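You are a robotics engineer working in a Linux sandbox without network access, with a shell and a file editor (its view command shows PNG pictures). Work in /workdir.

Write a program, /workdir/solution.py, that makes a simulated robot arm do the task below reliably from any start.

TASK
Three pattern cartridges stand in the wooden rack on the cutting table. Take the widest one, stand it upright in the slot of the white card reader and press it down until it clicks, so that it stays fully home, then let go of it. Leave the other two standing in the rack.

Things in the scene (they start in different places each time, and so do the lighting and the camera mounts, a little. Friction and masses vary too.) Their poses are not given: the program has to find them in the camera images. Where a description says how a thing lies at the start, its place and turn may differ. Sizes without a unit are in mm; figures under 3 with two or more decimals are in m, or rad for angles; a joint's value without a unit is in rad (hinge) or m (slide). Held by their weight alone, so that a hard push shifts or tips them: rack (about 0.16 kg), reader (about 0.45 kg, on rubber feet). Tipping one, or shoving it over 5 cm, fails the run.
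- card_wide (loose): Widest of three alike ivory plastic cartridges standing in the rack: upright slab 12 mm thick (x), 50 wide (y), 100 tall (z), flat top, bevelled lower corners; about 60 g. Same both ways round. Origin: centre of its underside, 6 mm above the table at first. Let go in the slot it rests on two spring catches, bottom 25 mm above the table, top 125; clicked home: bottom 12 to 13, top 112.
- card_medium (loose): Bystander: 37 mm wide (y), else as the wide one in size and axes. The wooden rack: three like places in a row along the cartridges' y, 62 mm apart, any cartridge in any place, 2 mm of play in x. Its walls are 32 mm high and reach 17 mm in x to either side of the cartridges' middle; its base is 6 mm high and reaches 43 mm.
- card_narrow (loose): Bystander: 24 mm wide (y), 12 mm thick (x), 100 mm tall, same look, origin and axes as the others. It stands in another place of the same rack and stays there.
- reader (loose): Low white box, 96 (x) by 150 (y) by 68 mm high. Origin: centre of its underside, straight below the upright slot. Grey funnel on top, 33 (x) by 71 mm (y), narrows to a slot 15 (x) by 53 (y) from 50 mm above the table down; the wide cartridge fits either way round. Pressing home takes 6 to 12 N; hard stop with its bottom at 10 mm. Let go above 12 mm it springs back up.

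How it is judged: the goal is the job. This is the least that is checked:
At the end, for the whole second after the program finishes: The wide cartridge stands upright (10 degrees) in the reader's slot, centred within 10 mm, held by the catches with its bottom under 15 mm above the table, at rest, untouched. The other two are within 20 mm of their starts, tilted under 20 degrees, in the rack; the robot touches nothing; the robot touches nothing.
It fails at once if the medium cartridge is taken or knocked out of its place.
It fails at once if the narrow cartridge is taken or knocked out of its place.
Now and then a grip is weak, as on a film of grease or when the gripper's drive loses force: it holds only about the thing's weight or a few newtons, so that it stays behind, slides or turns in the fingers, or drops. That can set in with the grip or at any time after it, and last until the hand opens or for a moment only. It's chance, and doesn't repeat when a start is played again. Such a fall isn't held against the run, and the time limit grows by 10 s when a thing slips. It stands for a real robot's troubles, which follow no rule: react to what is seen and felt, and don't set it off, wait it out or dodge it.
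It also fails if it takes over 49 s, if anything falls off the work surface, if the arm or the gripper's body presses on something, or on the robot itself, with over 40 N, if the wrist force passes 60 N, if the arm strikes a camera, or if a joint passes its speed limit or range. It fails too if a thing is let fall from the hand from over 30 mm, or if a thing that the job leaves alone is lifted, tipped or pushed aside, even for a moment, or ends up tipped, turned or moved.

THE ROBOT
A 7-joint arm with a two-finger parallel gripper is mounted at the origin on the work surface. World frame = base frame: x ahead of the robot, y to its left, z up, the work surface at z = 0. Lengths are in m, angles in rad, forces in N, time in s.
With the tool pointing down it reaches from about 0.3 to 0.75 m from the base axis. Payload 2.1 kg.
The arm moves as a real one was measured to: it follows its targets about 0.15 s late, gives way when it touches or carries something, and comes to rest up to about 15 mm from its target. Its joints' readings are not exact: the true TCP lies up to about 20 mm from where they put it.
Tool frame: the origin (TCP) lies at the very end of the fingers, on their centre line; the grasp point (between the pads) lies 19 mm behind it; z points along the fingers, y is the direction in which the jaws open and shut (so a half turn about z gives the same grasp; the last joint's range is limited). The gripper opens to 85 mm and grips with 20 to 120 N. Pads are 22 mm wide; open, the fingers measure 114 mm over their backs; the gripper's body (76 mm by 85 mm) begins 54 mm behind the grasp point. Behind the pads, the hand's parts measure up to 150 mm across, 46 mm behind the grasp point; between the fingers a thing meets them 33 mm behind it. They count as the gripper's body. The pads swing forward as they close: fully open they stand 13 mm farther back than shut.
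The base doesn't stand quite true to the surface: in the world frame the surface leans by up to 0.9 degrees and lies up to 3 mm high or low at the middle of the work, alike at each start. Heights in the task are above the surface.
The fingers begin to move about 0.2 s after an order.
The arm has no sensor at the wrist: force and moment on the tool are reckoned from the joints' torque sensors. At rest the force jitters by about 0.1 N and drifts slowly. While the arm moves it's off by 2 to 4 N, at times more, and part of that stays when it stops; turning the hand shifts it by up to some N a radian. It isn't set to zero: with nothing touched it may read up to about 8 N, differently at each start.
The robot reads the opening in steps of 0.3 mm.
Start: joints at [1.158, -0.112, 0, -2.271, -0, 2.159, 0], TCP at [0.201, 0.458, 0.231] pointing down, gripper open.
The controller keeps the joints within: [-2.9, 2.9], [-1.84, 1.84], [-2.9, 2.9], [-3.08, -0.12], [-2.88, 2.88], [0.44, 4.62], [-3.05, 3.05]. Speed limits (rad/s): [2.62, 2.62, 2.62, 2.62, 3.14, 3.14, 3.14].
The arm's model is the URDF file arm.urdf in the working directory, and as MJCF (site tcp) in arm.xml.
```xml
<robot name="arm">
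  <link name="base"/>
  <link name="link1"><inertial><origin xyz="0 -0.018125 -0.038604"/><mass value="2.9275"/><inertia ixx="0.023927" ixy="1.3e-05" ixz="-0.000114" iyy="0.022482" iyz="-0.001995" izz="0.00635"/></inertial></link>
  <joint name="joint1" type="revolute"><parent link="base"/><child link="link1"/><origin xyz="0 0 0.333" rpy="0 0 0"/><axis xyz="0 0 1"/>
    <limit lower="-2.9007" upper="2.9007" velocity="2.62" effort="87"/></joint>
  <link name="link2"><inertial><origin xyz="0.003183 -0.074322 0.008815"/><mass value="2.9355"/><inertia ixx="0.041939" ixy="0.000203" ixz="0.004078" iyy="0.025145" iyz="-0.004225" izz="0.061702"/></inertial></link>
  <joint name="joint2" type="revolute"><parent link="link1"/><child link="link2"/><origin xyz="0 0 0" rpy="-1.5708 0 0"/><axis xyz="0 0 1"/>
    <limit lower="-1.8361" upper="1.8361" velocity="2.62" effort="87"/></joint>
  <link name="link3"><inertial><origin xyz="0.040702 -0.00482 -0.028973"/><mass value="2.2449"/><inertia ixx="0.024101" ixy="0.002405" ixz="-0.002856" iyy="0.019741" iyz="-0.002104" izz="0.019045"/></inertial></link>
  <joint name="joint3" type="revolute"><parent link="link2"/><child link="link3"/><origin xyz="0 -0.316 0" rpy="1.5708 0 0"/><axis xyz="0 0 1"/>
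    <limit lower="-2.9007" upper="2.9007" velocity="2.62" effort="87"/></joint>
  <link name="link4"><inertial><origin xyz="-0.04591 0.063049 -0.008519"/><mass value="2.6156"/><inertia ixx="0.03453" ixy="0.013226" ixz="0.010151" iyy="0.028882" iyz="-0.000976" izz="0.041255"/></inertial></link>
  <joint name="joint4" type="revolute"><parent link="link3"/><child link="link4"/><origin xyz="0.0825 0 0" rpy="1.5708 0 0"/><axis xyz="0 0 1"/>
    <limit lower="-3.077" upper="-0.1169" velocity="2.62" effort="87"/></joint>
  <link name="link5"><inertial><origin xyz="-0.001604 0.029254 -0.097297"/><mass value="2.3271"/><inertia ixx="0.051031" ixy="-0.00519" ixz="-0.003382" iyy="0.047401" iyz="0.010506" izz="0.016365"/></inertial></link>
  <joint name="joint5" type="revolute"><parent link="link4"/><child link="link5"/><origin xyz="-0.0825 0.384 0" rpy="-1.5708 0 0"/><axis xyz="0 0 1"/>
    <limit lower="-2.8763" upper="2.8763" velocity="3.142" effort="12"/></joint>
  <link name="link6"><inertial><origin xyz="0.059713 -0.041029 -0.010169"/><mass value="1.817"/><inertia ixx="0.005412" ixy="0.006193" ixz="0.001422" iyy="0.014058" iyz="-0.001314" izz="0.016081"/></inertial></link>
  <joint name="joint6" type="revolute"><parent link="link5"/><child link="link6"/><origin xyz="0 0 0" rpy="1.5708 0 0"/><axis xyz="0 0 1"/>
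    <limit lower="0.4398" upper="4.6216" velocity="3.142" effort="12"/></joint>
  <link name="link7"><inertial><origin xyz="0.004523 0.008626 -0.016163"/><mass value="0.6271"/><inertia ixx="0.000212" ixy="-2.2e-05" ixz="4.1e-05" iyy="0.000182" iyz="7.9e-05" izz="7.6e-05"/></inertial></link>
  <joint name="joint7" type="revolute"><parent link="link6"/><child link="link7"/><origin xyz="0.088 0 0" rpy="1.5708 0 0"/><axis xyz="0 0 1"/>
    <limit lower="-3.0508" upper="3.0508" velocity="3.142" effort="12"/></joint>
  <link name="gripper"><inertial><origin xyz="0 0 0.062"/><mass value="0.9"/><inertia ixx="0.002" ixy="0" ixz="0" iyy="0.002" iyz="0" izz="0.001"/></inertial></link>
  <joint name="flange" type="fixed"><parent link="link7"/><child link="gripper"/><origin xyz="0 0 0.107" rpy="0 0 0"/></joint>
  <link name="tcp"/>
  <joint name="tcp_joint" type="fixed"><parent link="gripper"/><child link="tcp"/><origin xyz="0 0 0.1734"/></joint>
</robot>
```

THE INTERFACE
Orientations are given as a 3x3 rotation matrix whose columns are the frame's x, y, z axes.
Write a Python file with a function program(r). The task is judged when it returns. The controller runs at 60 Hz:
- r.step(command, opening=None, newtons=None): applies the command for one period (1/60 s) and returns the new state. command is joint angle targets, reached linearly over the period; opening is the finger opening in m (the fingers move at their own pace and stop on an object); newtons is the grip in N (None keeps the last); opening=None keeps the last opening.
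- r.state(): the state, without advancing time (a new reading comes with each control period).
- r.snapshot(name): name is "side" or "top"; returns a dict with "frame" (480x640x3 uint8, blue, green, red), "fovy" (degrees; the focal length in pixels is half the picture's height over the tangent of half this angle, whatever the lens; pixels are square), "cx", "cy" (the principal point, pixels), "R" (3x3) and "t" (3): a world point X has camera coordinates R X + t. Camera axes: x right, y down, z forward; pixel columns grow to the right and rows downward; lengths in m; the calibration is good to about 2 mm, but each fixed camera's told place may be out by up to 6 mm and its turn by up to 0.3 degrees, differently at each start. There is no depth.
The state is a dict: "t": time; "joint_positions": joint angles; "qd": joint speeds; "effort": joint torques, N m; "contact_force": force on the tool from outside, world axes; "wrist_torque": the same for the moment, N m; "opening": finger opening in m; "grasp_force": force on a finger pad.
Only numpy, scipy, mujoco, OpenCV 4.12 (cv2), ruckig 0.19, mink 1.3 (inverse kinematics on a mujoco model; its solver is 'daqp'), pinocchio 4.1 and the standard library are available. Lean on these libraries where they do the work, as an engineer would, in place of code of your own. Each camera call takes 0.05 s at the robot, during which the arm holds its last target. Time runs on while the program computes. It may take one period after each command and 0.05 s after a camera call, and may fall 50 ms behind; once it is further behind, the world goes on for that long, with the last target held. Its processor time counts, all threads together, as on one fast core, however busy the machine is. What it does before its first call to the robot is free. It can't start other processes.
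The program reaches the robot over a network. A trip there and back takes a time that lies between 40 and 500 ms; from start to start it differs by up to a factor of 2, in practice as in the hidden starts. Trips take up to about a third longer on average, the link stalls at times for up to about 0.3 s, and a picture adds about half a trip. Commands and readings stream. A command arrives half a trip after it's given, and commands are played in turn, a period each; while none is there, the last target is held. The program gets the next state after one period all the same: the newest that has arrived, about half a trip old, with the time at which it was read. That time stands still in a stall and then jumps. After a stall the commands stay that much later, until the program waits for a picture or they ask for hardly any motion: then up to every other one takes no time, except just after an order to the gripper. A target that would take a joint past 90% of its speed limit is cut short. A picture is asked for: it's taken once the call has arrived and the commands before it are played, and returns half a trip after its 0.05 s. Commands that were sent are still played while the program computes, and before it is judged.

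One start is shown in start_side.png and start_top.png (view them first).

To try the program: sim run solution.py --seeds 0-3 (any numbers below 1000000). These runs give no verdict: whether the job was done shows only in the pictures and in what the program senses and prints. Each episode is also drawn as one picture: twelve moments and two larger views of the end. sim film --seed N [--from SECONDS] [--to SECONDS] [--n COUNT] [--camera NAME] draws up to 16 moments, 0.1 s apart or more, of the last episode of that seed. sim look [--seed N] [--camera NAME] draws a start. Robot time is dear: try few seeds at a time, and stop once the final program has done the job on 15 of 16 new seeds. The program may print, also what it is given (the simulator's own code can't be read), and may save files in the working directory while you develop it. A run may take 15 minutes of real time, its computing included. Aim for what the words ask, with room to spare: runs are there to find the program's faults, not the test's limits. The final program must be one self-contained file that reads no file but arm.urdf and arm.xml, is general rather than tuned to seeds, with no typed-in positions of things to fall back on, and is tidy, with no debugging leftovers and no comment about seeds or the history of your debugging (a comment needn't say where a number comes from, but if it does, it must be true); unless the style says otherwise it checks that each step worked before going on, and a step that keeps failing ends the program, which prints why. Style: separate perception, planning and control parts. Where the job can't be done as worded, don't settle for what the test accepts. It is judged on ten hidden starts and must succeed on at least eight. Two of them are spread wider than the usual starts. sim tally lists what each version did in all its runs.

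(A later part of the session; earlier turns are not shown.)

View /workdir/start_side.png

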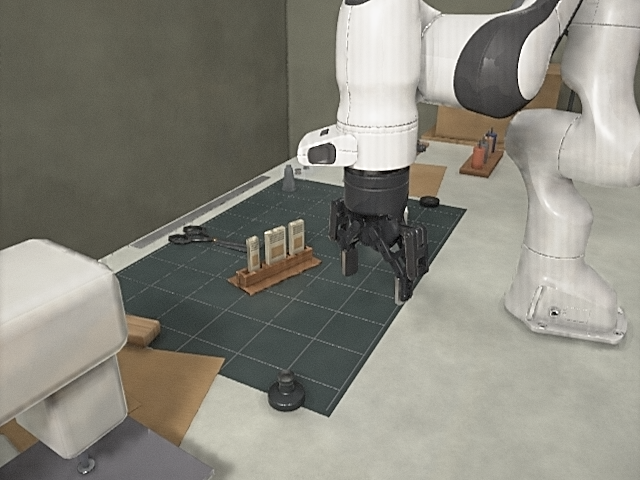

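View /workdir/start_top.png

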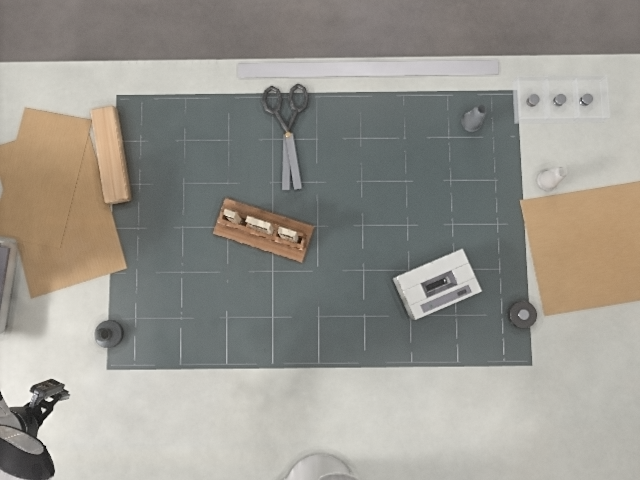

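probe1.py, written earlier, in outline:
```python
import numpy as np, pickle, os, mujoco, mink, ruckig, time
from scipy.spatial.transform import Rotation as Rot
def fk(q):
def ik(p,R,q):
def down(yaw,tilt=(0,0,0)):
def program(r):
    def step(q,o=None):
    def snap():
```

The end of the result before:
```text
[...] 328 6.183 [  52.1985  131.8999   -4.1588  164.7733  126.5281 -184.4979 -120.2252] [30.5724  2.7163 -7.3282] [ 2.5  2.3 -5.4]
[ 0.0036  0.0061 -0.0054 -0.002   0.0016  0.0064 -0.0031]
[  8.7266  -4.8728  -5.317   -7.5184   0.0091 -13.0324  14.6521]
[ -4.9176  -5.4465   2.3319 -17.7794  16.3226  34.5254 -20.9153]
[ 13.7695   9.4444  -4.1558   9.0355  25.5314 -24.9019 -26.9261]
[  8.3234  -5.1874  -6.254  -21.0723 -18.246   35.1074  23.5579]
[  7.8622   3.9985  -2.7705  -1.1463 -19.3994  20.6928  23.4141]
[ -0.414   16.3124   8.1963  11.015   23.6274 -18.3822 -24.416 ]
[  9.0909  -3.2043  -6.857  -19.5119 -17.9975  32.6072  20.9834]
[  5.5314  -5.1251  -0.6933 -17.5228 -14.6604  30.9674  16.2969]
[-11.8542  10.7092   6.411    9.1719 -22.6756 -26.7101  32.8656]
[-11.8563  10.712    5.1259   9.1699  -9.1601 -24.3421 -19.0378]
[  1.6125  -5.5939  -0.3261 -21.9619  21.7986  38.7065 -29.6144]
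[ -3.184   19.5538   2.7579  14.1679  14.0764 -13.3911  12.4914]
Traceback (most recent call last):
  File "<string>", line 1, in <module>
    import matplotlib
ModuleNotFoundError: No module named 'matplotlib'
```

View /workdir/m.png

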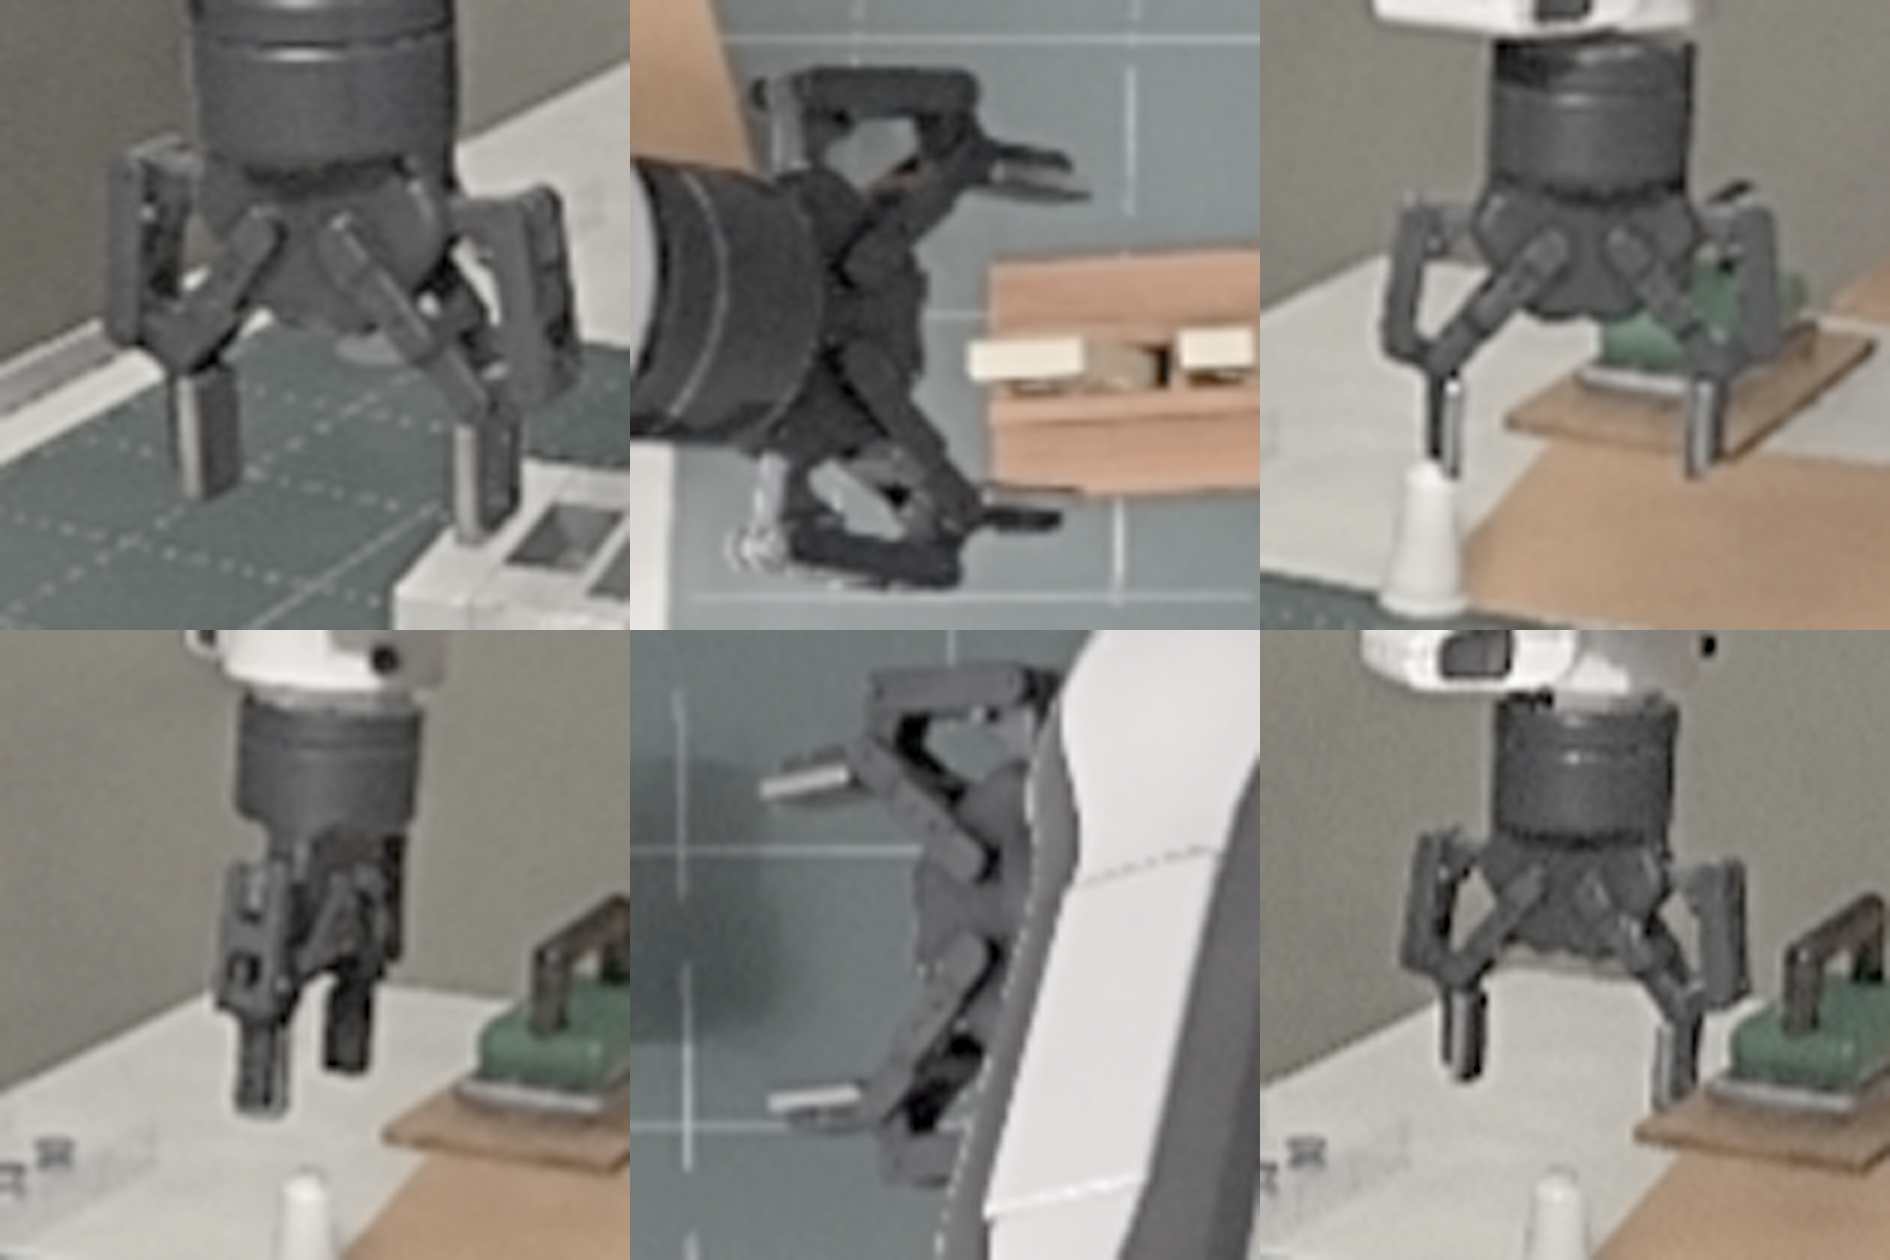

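```bash
cd /workdir; cat > an2.py <<'E'
import numpy as np,pickle
from probe1 import *
from scipy.signal import savgol_filter as sg
np.set_printoptions(precision=4,suppress=True,linewidth=200)
log,sh=pickle.load(open('data/p1.pkl','rb'))
C=np.array([l[0] for l in log]);Q=np.array([l[1]['joint_positions'] for l in log]);T=np.array([l[1]['t'] for l in log]);V=np.array([l[1]['qd'] for l in log])
print(np.unique(np.round(np.diff(T),3),return_counts=True))
A=sg(V,11,2,deriv=1,delta=1/60,axis=0)
d=mujoco.MjData(m);tau=[]
for q,v,a in zip(Q,V,A):
    d.qpos[:]=q;d.qvel[:]=0;d.qacc[:]=a;mujoco.mj_inverse(m,d);t=d.qfrc_inverse-d.qfrc_bias;tau.append(t.copy())
tau=np.array(tau)
for j in range(7):
    k=np.abs(V[:,j])>.03
    X=np.c_[V[k,j],np.sign(V[k,j]),np.ones(k.sum()),tau[k,j]];y=(C-Q)[k,j]
    from scipy.optimize import least_squares
    w=least_squares(lambda w:X@w-y,np.zeros(4),loss='soft_l1',f_scale=.002).x;print(j,k.sum(),w,1/w[3],np.median(abs(X@w-y)))
E
python an2.py
```

```text
(array([0.   , 0.008, 0.017, 0.025, 0.033, 0.058, 0.067, 0.075, 0.092, 0.1  , 0.117, 0.192, 0.2  , 0.242, 0.25 , 0.258, 0.267, 0.275]), array([122, 350, 851, 316,  37,   2,   1,   1,   2,   1,   1,   1,   3,   2,   4,   2,   4,   1]))
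0 836 [0.2084 0.0115 0.     0.0118] 84.80671676410861 0.008719132702387921
1 919 [ 0.2567  0.0177 -0.0104  0.024 ] 41.607111092623846 0.011744037016292869
2 88 [ 0.2073 -0.0116  0.0068  0.0008] 1302.651735672673 0.003824875812492692
3 779 [ 0.2276  0.0331 -0.0024  0.0429] 23.337148768462878 0.016175982501571456
4 750 [ 0.2224  0.0246 -0.0015  0.2548] 3.925151857109006 0.011100168688040812
5 781 [ 0.2431  0.0193 -0.0068  0.3131] 3.193949584981931 0.013703103641681535
6 1029 [0.2338 0.0278 0.001  1.0426] 0.9591587080189642 0.015623447007562241
```

```bash
cd /workdir; cat > an3.py <<'E'
import numpy as np,pickle
from probe1 import *
np.set_printoptions(precision=2,suppress=True,linewidth=200)
log,sh=pickle.load(open('data/p1.pkl','rb'))
d=mujoco.MjData(m)
for kx,back in ((750,.1734),(400,.1734),(750,0)):
  print(kx,back)
  for a,s in zip(sh,sh[1:]):
    q=s['s']['joint_positions'];d.qpos[:]=q;mujoco.mj_forward(m,d);J=np.zeros((6,7))
    mujoco.mj_jac(m,d,J[:3],J[3:],d.site_xpos[0]-back*d.site_xmat[0].reshape(3,3)[:,2],m.body('gripper').id)
    K=J.T@np.diag([kx]*3+[15]*3)@J+np.diag([40,30,50,25,35,25,10])
    print(K@(s['q']-q),np.sign(np.round(s['q']-a['q'],3)))
E
python an3.py
```

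```text
750 0.1734
[-0.85 -0.73 -0.23  1.84 -0.15  0.99 -0.32] [-1.  1.  0.  1.  0.  1. -1.]
[-0.6  -1.21 -1.02  1.58 -0.97 -1.07  0.52] [ 1.  1.  0.  1. -1. -1.  1.]
[-0.74 -1.17 -0.02 -0.01 -0.81  0.89  0.43] [-1. -1.  0. -1. -1.  1.  1.]
[-0.45 -0.81  0.19  1.9   0.69 -0.74 -0.38] [-1.  1.  0.  1.  1. -1. -1.]
[-0.18 -0.88  0.28  0.38  0.84 -0.75 -0.41] [-1.  1.  0. -1.  1. -1. -1.]
[ 0.07 -1.9  -0.44  0.13 -0.74  0.97  0.37] [ 1. -1.  0. -1. -1.  1.  1.]
[-0.57 -1.21  0.14  2.    0.71 -0.63 -0.32] [-1.  1.  0.  1.  1. -1. -1.]
[-0.15 -1.34  0.24  1.76  0.83 -0.81 -0.38] [-1.  1.  0.  1.  1. -1. -1.]
[ 0.03 -1.59 -0.71  0.21  0.65  1.25 -0.56] [ 1. -1.  0. -1.  1.  1. -1.]
[ 0.01 -1.46 -0.71  0.2   0.67  1.07  0.52] [0. 0. 0. 0. 0. 0. 1.]
[-0.79 -0.73 -0.71  1.74 -0.82 -0.91  0.55] [-1.  1.  0.  1. -1. -1.  1.]
[ 0.38 -1.94  0.15  0.22 -0.82  0.54 -0.45] [ 1. -1.  0. -1.  0.  1. -1.]
400 0.1734
[-0.54 -0.43  0.08  1.18 -0.13  0.79 -0.32] [-1.  1.  0.  1.  0.  1. -1.]
[-0.35 -0.49 -0.77  0.98 -0.88 -1.13  0.52] [ 1.  1.  0.  1. -1. -1.  1.]
[-0.65 -0.91  0.08  0.04 -0.8   0.9   0.43] [-1. -1.  0. -1. -1.  1.  1.]
[-0.33 -0.22  0.31  1.12  0.69 -0.94 -0.38] [-1.  1.  0.  1.  1. -1. -1.]
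[-0.16 -0.54  0.29  0.23  0.83 -0.74 -0.41] [-1.  1.  0. -1.  1. -1. -1.]
[ 0.04 -1.38 -0.45  0.08 -0.73  0.87  0.37] [ 1. -1.  0. -1. -1.  1.  1.]
[-0.42 -0.48  0.29  1.18  0.72 -0.83 -0.32] [-1.  1.  0.  1.  1. -1. -1.]
[-0.1  -0.59  0.28  1.09  0.78 -0.92 -0.38] [-1.  1.  0.  1.  1. -1. -1.]
[ 0.25 -1.16 -0.5   0.17  0.63  1.15 -0.56] [ 1. -1.  0. -1.  1.  1. -1.]
[ 0.02 -1.01 -0.7   0.08  0.66  1.    0.52] [0. 0. 0. 0. 0. 0. 1.]
[-0.57 -0.15 -0.49  1.03 -0.81 -1.09  0.55] [-1.  1.  0.  1. -1. -1.  1.]
[ 0.42 -1.44  0.18  0.08 -0.82  0.58 -0.45] [ 1. -1.  0. -1.  0.  1. -1.]
750 0
[-0.85 -1.46 -0.23  3.23 -0.33  2.04 -0.32] [-1.  1.  0.  1.  0.  1. -1.]
[-1.93 -1.89 -2.55  1.34 -1.94 -1.99  0.52] [ 1.  1.  0.  1. -1. -1.  1.]
[-0.24 -1.79  0.47  1.39 -0.82  1.31  0.43] [-1. -1.  0. -1. -1.  1.  1.]
[ 0.43 -0.76  1.05  1.05  0.89 -1.12 -0.38] [-1.  1.  0.  1.  1. -1. -1.]
[ 1.26 -1.5   1.72  0.67  1.34 -1.47 -0.41] [-1.  1.  0. -1.  1. -1. -1.]
[ 0.54 -2.65 -0.02  1.55 -0.68  1.5   0.37] [ 1. -1.  0. -1. -1.  1.  1.]
[ 0.4  -1.16  1.11  1.28  0.92 -0.95 -0.32] [-1.  1.  0.  1.  1. -1. -1.]
[ 1.15 -2.07  1.69  1.76  1.62 -1.49 -0.38] [-1.  1.  0.  1.  1. -1. -1.]
[-0.95 -2.35 -1.63  1.74  0.6   2.06 -0.56] [ 1. -1.  0. -1.  1.  1. -1.]
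[-0.89 -2.05 -1.57  1.4   0.65  1.68  0.52] [0. 0. 0. 0. 0. 0. 1.]
[-1.94 -0.57 -1.87  0.67 -1.28 -1.42  0.55] [-1.  1.  0.  1. -1. -1.  1.]
[-0.17 -1.8  -0.32  0.87 -1.06  0.78 -0.45] [ 1. -1.  0. -1.  0.  1. -1.]
```

```bash
cd /workdir; mkdir -p src; cat > src/a_head.py <<'E'
"""Move the widest cartridge from the rack into the card reader and press it home.

Parts, in order: the shapes of things, perception, control, planning, and the job itself.
"""
import itertools
from collections import deque, namedtuple

import cv2
import mink
import mujoco
import numpy as np
import ruckig
from scipy.optimize import least_squares, minimize
from scipy.spatial.transform import Rotation

cv2.setNumThreads(1)

UP = np.array([0.0, 0.0, 1.0])


class Failure(Exception):
    """The job cannot go on; the message says why."""


# --------------------------------------------------------------------------------------
# Shapes
# --------------------------------------------------------------------------------------

CARD_THICK, CARD_TALL = 0.012, 0.100
CARD_WIDTHS = (0.050, 0.037, 0.024)
CARD_WIDE = CARD_WIDTHS[0]
RACK_PITCH, RACK_LENGTH, RACK_FLOOR, RACK_WALL = 0.062, 0.196, 0.006, 0.032
READER_SIZE = (0.096, 0.150, 0.068)
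READER_TOP = READER_SIZE[2]
FUNNEL_SIZE = (0.033, 0.071)
ON_CATCHES, HOME, HARD_STOP = 0.025, 0.0125, 0.010  # heights of the cartridge's bottom
OPEN = 0.085

BRIGHT, DARK, EITHER = 1.0, -1.0, 0.0  # how a part looks against what lies behind it


def turn(axis, angle):
    return Rotation.from_rotvec(np.asarray(axis, float) * angle).as_matrix()


class Pose:
    """A rigid frame. `a @ b` chains frames, `a(points)` maps points out of the frame."""

    def __init__(self, p=(0.0, 0.0, 0.0), R=np.eye(3)):
        self.p, self.R = np.array(p, float), np.array(R, float)

    def __matmul__(self, other):
        return Pose(self(other.p), self.R @ other.R)

    def __call__(self, points):
        return np.asarray(points) @ self.R.T + self.p

    def inverse(self):
        return Pose(-self.R.T @ self.p, self.R.T)

    def moved(self, by):
        return Pose(self.p + by, self.R)


def standing(x, y, yaw, z=0.0):
    return Pose((x, y, z), turn(UP, yaw))


Box = namedtuple("Box", "pose half tone")


def block(size, bottom, tone, y=0.0):
    half = np.array(size) / 2
    return Box(Pose((0.0, y, bottom + half[2])), half, tone)


def placed(pose, boxes):
    return [box._replace(pose=pose @ box.pose) for box in boxes]


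def card_shape(width=CARD_WIDE, bottom=0.0, y=0.0):
    return [block((CARD_THICK, width, CARD_TALL), bottom, BRIGHT, y)]


def rack_shape(widths=()):
    """The rack, with cartridges of the given widths (None for an empty place)."""
    boxes = [block((0.086, RACK_LENGTH, RACK_FLOOR), 0.0, EITHER),
             block((0.034, RACK_LENGTH, RACK_WALL - RACK_FLOOR), RACK_FLOOR, EITHER)]
    for place, width in enumerate(widths):
        if width:
            boxes += card_shape(width, RACK_FLOOR, (place - 1) * RACK_PITCH)
    return boxes


def reader_shape():
    return [block(READER_SIZE, 0.0, BRIGHT), block((*FUNNEL_SIZE, 0.0), READER_TOP, DARK)]


def hand_shape(opening):
    """The gripper's body and finger linkages in the tool frame."""
    def bar(start, end, width, thickness, tone=DARK):
        start, end = np.array([0.0, *start]), np.array([0.0, *end])
        along = end - start
        return Box(Pose((start + end) / 2, turn((1, 0, 0), np.arctan2(-along[1], along[2]))),
                   np.array([width, thickness, np.linalg.norm(along)]) / 2, tone)

    pivot, link = np.array([0.0132, -0.1017]), 0.0575
    swing = np.arcsin((opening / 2 + 0.0075 - pivot[0]) / link)
    knuckle = pivot + link * np.array([np.sin(swing), np.cos(swing)])
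    heel = knuckle + (0.018, -0.0065)
    crank = np.array([0.0306, -0.1077])
    elbow = crank + 0.0325 * np.array([np.sin(swing + 1.06), np.cos(swing + 1.06)])
    finger = [bar(knuckle + (-0.004, 0.007), knuckle + (-0.004, 0.0445), 0.022, 0.007, EITHER),
              bar(knuckle + (0.003, 0.0), knuckle + (0.003, 0.034), 0.015, 0.007),
              bar(pivot, knuckle + 0.07 * (knuckle - pivot), 0.039, 0.012),
              bar(knuckle, heel, 0.027, 0.012),
              bar(elbow - (0.0, 0.005), heel + (0.0, 0.005), 0.027, 0.013),
              bar(crank, elbow, 0.020, 0.013)]
    body = [bar((0.0, -0.122), (0.0, -0.092), 0.036, 0.082),
            bar((0.0, -0.092), (0.0, -0.074), 0.030, 0.040)]
    wrist = [box for angle in np.arange(4) * np.pi / 4 for box in placed(
        standing(0.0, 0.0, angle), [bar((0.0, -0.175), (0.0, -0.122), 0.031, 0.074)])]
    return finger + placed(standing(0.0, 0.0, np.pi), finger) + body + wrist

E
cat > src/b_vision.py <<'E'

# --------------------------------------------------------------------------------------
# Perception: pictures
# --------------------------------------------------------------------------------------

Edges = namedtuple("Edges", "points normals tones")


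def sample(image, pixels):
    """Bilinear look-up of an (m, n, 2) array of pixel positions."""
    return cv2.remap(image, pixels.astype(np.float32), None, cv2.INTER_LINEAR)


class Camera:
    def __init__(self, R, t, focal, centre):
        self.R, self.t, self.focal, self.centre = np.array(R), np.array(t), focal, centre
        self.eye = -self.R.T @ self.t

    def project(self, points):
        local = np.asarray(points) @ self.R.T + self.t
        return self.focal * local[..., :2] / local[..., 2:] + self.centre

    def on_plane(self, pixel, z):
        ray = self.R.T @ np.append((np.asarray(pixel) - self.centre) / self.focal, 1.0)
        return self.eye + ray * (z - self.eye[2]) / ray[2]

    def corrected(self, shift, rotation):
        R = self.R @ turn(rotation, 1.0)
        return Camera(R, -R @ (self.eye + shift), self.focal, self.centre)


class Picture:
    """A camera frame, with the means to score how well a shape's edges lie on it."""

    def __init__(self, name, shot):
        self.name, self.frame = name, shot["frame"]
        focal = self.frame.shape[0] / 2 / np.tan(np.radians(shot["fovy"]) / 2)
        self.camera = Camera(shot["R"], shot["t"], focal, np.array([shot["cx"], shot["cy"]]))
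        self.level = cv2.GaussianBlur(cv2.log(self.frame.astype(np.float32) + 25), (5, 5), 0.6)
        self.dx = cv2.Sobel(self.level, cv2.CV_32F, 1, 0, scale=1 / 8)
        self.dy = cv2.Sobel(self.level, cv2.CV_32F, 0, 1, scale=1 / 8)

    def support(self, pixels, edges):
        """Mean edge evidence (up to 1) for each row of `pixels`, shaped (tries, points, 2)."""
        dx, dy = sample(self.dx, pixels), sample(self.dy, pixels)
        nx, ny = edges.normals.T.astype(np.float32)[:, :, None]
        across, along = dx * nx + dy * ny, dx * ny - dy * nx
        step = np.sqrt(np.einsum("ijk,ijk->ij", across, across))
        clutter = np.sqrt(np.einsum("ijk,ijk->ij", along, along))
        brighter_inside = -(across @ np.ones(3, np.float32)) / (np.sqrt(3) * step + 1e-6)
        wrong_way = np.clip(-edges.tones * brighter_inside, 0.0, 1.0)
        return ((step * (1 - wrong_way) - clutter) / (step + clutter + 0.15)).mean(axis=1)

    def slide(self, camera, edges, reach):
        """The pixel shift within `reach` that lays the edges best, and its support."""
        if len(edges.points) < 8:
            return np.zeros(2), 0.0
        pixels, best = camera.project(edges.points), np.zeros(2)
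        for span, step in ((reach, 1.0), (0.75, 0.25), (0.2, 0.1)):
            ticks = np.arange(-span, span + step / 2, step)
            shifts = best + np.stack(np.meshgrid(ticks, ticks), -1).reshape(-1, 2)
            scores = self.support(pixels + shifts[:, None], edges)
            best = shifts[scores.argmax()]
        return best, float(scores.max())

    def from_above(self, z, low, high, cell):
        """The frame redrawn on the plane at height z: rows along x, columns along y."""
        x, y = np.meshgrid(np.arange(low[0], high[0], cell), np.arange(low[1], high[1], cell),
                           indexing="ij")
        pixels = self.camera.project(np.stack([x, y, np.full_like(x, z)], -1))
        return sample(cv2.GaussianBlur(self.level, (5, 5), 0.9), pixels)


def blocked(points, eye, boxes, beyond):
    """Which sight lines to `points` meet a box on the way (or also behind them)."""
    R = np.array([box.pose.R for box in boxes])
    centre = np.array([box.pose.p for box in boxes])[:, None]
    half = np.array([box.half for box in boxes])[:, None] - 2e-4
    start, ray = (points - centre) @ R, (eye - points) @ R + 1e-12
    one, other = (-half - start) / ray, (half - start) / ray
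    enter, leave = np.minimum(one, other).max(axis=2), np.maximum(one, other).min(axis=2)
    solid = (half > 0).all(axis=2)
    return (solid & (enter < leave) & (beyond | (leave > 0))).any(axis=0)


def visible_edges(camera, boxes, hiders=(), outline=False, spacing=0.004):
    """Points along the boxes' visible edges, with outward normals in the picture.

    With `outline`, only the silhouette of all boxes together is kept.
    """
    points, tangents, outwards, tones = [], [], [], []
    for box in boxes:
        eye = box.pose.inverse()(camera.eye)
        for axis, sign_b, sign_c in itertools.product(range(3), (-1, 1), (-1, 1)):
            b, c = (axis + 1) % 3, (axis + 2) % 3
            sees_b, sees_c = sign_b * eye[b] > box.half[b], sign_c * eye[c] > box.half[c]
            count = int(2 * box.half[axis] / spacing)
            crease = sees_b and sees_c and box.half.min() > 0
            if not count or not (sees_b or sees_c) or (crease and outline):
                continue
            local = np.zeros((count, 3))
            local[:, b], local[:, c] = sign_b * box.half[b], sign_c * box.half[c]
            outwards.append(local @ box.pose.R.T)
            local[:, axis] = (np.arange(count) - (count - 1) / 2) * spacing
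            points.append(box.pose(local))
            tangents.append(np.tile(box.pose.R[:, axis], (count, 1)))
            tones.append(np.full(count, EITHER if crease else box.tone))
    points, tangents, outwards, tones = map(np.concatenate, (points, tangents, outwards, tones))
    keep = ~blocked(points, camera.eye, boxes, outline)
    if hiders:
        keep &= ~blocked(points, camera.eye, hiders, False)
    pixels = camera.project(points)
    along = camera.project(points + 1e-3 * tangents) - pixels
    length = np.linalg.norm(along, axis=1, keepdims=True)
    normals = along[:, ::-1] * (1, -1) / (length + 1e-12)
    normals *= np.sign(np.sum(normals * (camera.project(points + outwards) - pixels), 1))[:, None]
    keep &= length[:, 0] > 0.35 * np.median(length)
    return Edges(points[keep], normals[keep], tones[keep])


def fit_pose(picture, camera, edges, pose_of, steps):
    """Refine a shape seen at pose_of(zeros). Returns the parameters and their support."""
    steps = np.asarray(steps)
    local = pose_of(0 * steps).inverse()(edges.points)
    result = minimize(
        lambda x: -picture.support(camera.project(pose_of(x * steps)(local))[None], edges)[0],
        0 * steps, method="Nelder-Mead",
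        options={"initial_simplex": np.vstack([0 * steps, np.eye(len(steps))]),
                 "xatol": 0.04, "fatol": 1e-3, "maxfev": 120})
    return result.x * steps, -float(result.fun)


MAP_LOW, MAP_HIGH, MAP_CELL = (0.18, -0.56), (0.88, 0.56), 0.004  # the table within reach


def match_pattern(plan, pattern, radius):
    """Place and yaw at which pattern(x, y) best correlates with a map from above."""
    ticks = np.arange(-round(radius / MAP_CELL), round(radius / MAP_CELL) + 1) * MAP_CELL
    x, y = np.meshgrid(ticks, ticks, indexing="ij")
    best = (-1.0,)
    for yaw in np.radians(np.arange(-90, 90, 6)):
        c, s = np.cos(yaw), np.sin(yaw)
        template = pattern(np.abs(c * x + s * y), np.abs(c * y - s * x)).astype(np.float32)
        _, score, _, (column, row) = cv2.minMaxLoc(
            cv2.matchTemplate(plan, template, cv2.TM_CCOEFF_NORMED))
        best = max(best, (score, MAP_LOW[0] + row * MAP_CELL + ticks[-1],
                          MAP_LOW[1] + column * MAP_CELL + ticks[-1], yaw))
    return best[0], np.array(best[1:])


def refine_standing(picture, shape, place):
    """Refine (x, y, yaw) of a shape that stands on the table."""
    for _ in range(2):
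        edges = visible_edges(picture.camera, placed(standing(*place), shape))
        change, support = fit_pose(picture, picture.camera, edges,
                                   lambda d: standing(*(place + d)), (0.002, 0.002, 0.03))
        place = place + change
    return place, support


def find_reader(picture):
    """(x, y, yaw) of the white box with the dark funnel, from the top picture."""
    def pattern(x, y):
        lid = (x < READER_SIZE[0] / 2) & (y < READER_SIZE[1] / 2)
        return lid & ~((x < FUNNEL_SIZE[0] / 2) & (y < FUNNEL_SIZE[1] / 2))

    whiteness = picture.from_above(READER_TOP, MAP_LOW, MAP_HIGH, MAP_CELL)[..., 0].copy()
    match, place = match_pattern(whiteness, pattern, 0.085)
    place, support = refine_standing(picture, reader_shape(), place)
    print("DBG reader", place.round(4), round(match, 2), round(support, 2))
    if match < 0.4 or support < 0.25:
        raise Failure("the reader was not found in the top picture")
    return place


def find_rack(picture):
    """(x, y, yaw) of the rack, and each order of its cartridges with its support."""
    plan = picture.from_above(RACK_FLOOR, MAP_LOW, MAP_HIGH, MAP_CELL)
    redness = np.clip(plan[..., 2] - plan[..., 1], 0.0, 0.25)
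    match, place = match_pattern(redness, lambda x, y: (x < 0.043) & (y < RACK_LENGTH / 2), 0.11)
    place, support = refine_standing(picture, rack_shape(), place)
    print("DBG rack", place.round(4), round(match, 2), round(support, 2))
    if match < 0.5 or support < 0.15:
        raise Failure("the rack was not found in the top picture")
    return place
E
cat > build.sh <<'E'
cat src/*.py > dev.py
E
cat > viz.py <<'E'
import cv2,numpy as np
def crop(pic,cam,edges,shift=(0,0),n=110,k=4,txt=''):
    px=cam.project(edges.points)+shift;c=np.round((px.min(0)+px.max(0))/2)
    im=cv2.resize(cv2.getRectSubPix(pic.frame,(n+1,n+1),tuple(map(float,c))),None,fx=k,fy=k,interpolation=cv2.INTER_CUBIC)
    im=(255*(im/255)**.75).astype('uint8')
    for p,t in zip(px,edges.tones):
        u=((p-c+n/2+.5)*k-.5)*16
        cv2.circle(im,tuple(map(int,u)),14,(0,0,255) if t else (255,255,0),-1,cv2.LINE_AA,4)
    cv2.putText(im,txt,(4,16),0,.5,(0,255,255),1)
    return im
def sheet(T,w=4,f='m.png'):
    T=T+[T[0]*0]*(-len(T)%w)
    cv2.imwrite(f,np.vstack([np.hstack(T[i:i+w]) for i in range(0,len(T),w)]))
E
cat > t1.py <<'E'
from dev import *
from viz import *
import pickle,time,probe1
log,sh=pickle.load(open('data/p1.pkl','rb'))
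T=[];obs=[]
for f in ('p0_0','p0_1'):
    p=Picture('top',pickle.load(open(f'data/{f}.pkl','rb'))['top']);t=time.time()
    a=find_reader(p);b=find_rack(p);print(time.time()-t)
    T+=[crop(p,p.camera,visible_edges(p.camera,placed(standing(*a),reader_shape()))),crop(p,p.camera,visible_edges(p.camera,placed(standing(*b),rack_shape())))]
sheet(T,4,'m2.png');T=[]
for k,n in [(k,'side') for k in range(13)]+[(2,'top'),(8,'top'),(6,'top')]:
    s=sh[k];p=Picture(n,s[n]);P=Pose(*probe1.fk(s['s']['joint_positions']));t=time.time()
    e=visible_edges(p.camera,placed(P,hand_shape(s['s']['opening'])),outline=True)
    d,sc=p.slide(p.camera,e,16);print(k,n,d,sc,len(e.points),time.time()-t)
    T.append(crop(p,p.camera,e,d,txt=f'{k} {sc:.2f}'));obs.append((k,n,p.camera,s['s']['joint_positions'],p.camera.project(P((0,0,-.07)))+d))
sheet(T);pickle.dump(obs,open('data/obs.pkl','wb'))
E
sh build.sh; python t1.py
```

View /workdir/m.png

View /workdir/m2.png

```text
DBG reader [ 0.5957  0.1235 -0.0645] 0.82 0.66
DBG rack [ 0.4333 -0.0883  0.6076] 0.91 0.41
0.1381371021270752
DBG reader [ 0.5224 -0.0619  0.1784] 0.84 0.65
DBG rack [0.4487 0.2357 0.0476] 0.9 0.36
0.1160268783569336
0 side [ 4.85 10.25] 0.12632554096087967 188 0.034697532653808594
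1 side [4.15 8.75] 0.17415658496447572 229 0.039354801177978516
2 side [4.25 8.4 ] 0.1198012827407338 171 0.03033280372619629
3 side [1.85 6.3 ] 0.12221443780975141 248 0.04550743103027344
4 side [2.5  8.25] 0.24432727041302915 237 0.03744149208068848
5 side [0.1  6.75] 0.29426821493905697 244 0.04090738296508789
6 side [1.65 5.85] 0.18086107803274104 256 0.04194355010986328
7 side [-0.75  7.25] 0.3710046666998251 264 0.04398989677429199
8 side [-2.35  5.85] 0.3694091902873046 257 0.04025721549987793
9 side [-1.15  6.65] 0.21088243331595066 272 0.0338747501373291
10 side [-0.35  6.5 ] 0.20959938856233573 175 0.026000261306762695
11 side [-0.75  6.35] 0.36538316139393 190 0.033233642578125
12 side [0.25 7.5 ] 0.31881987610916185 241 0.042040348052978516
2 top [-2.05  2.65] 0.21209618995702453 245 0.04673624038696289
8 top [-6.6  -1.75] 0.07824400309571528 233 0.04169011116027832
6 top [ 1.55 -0.15] 0.10629049224065912 157 0.03181886672973633
```

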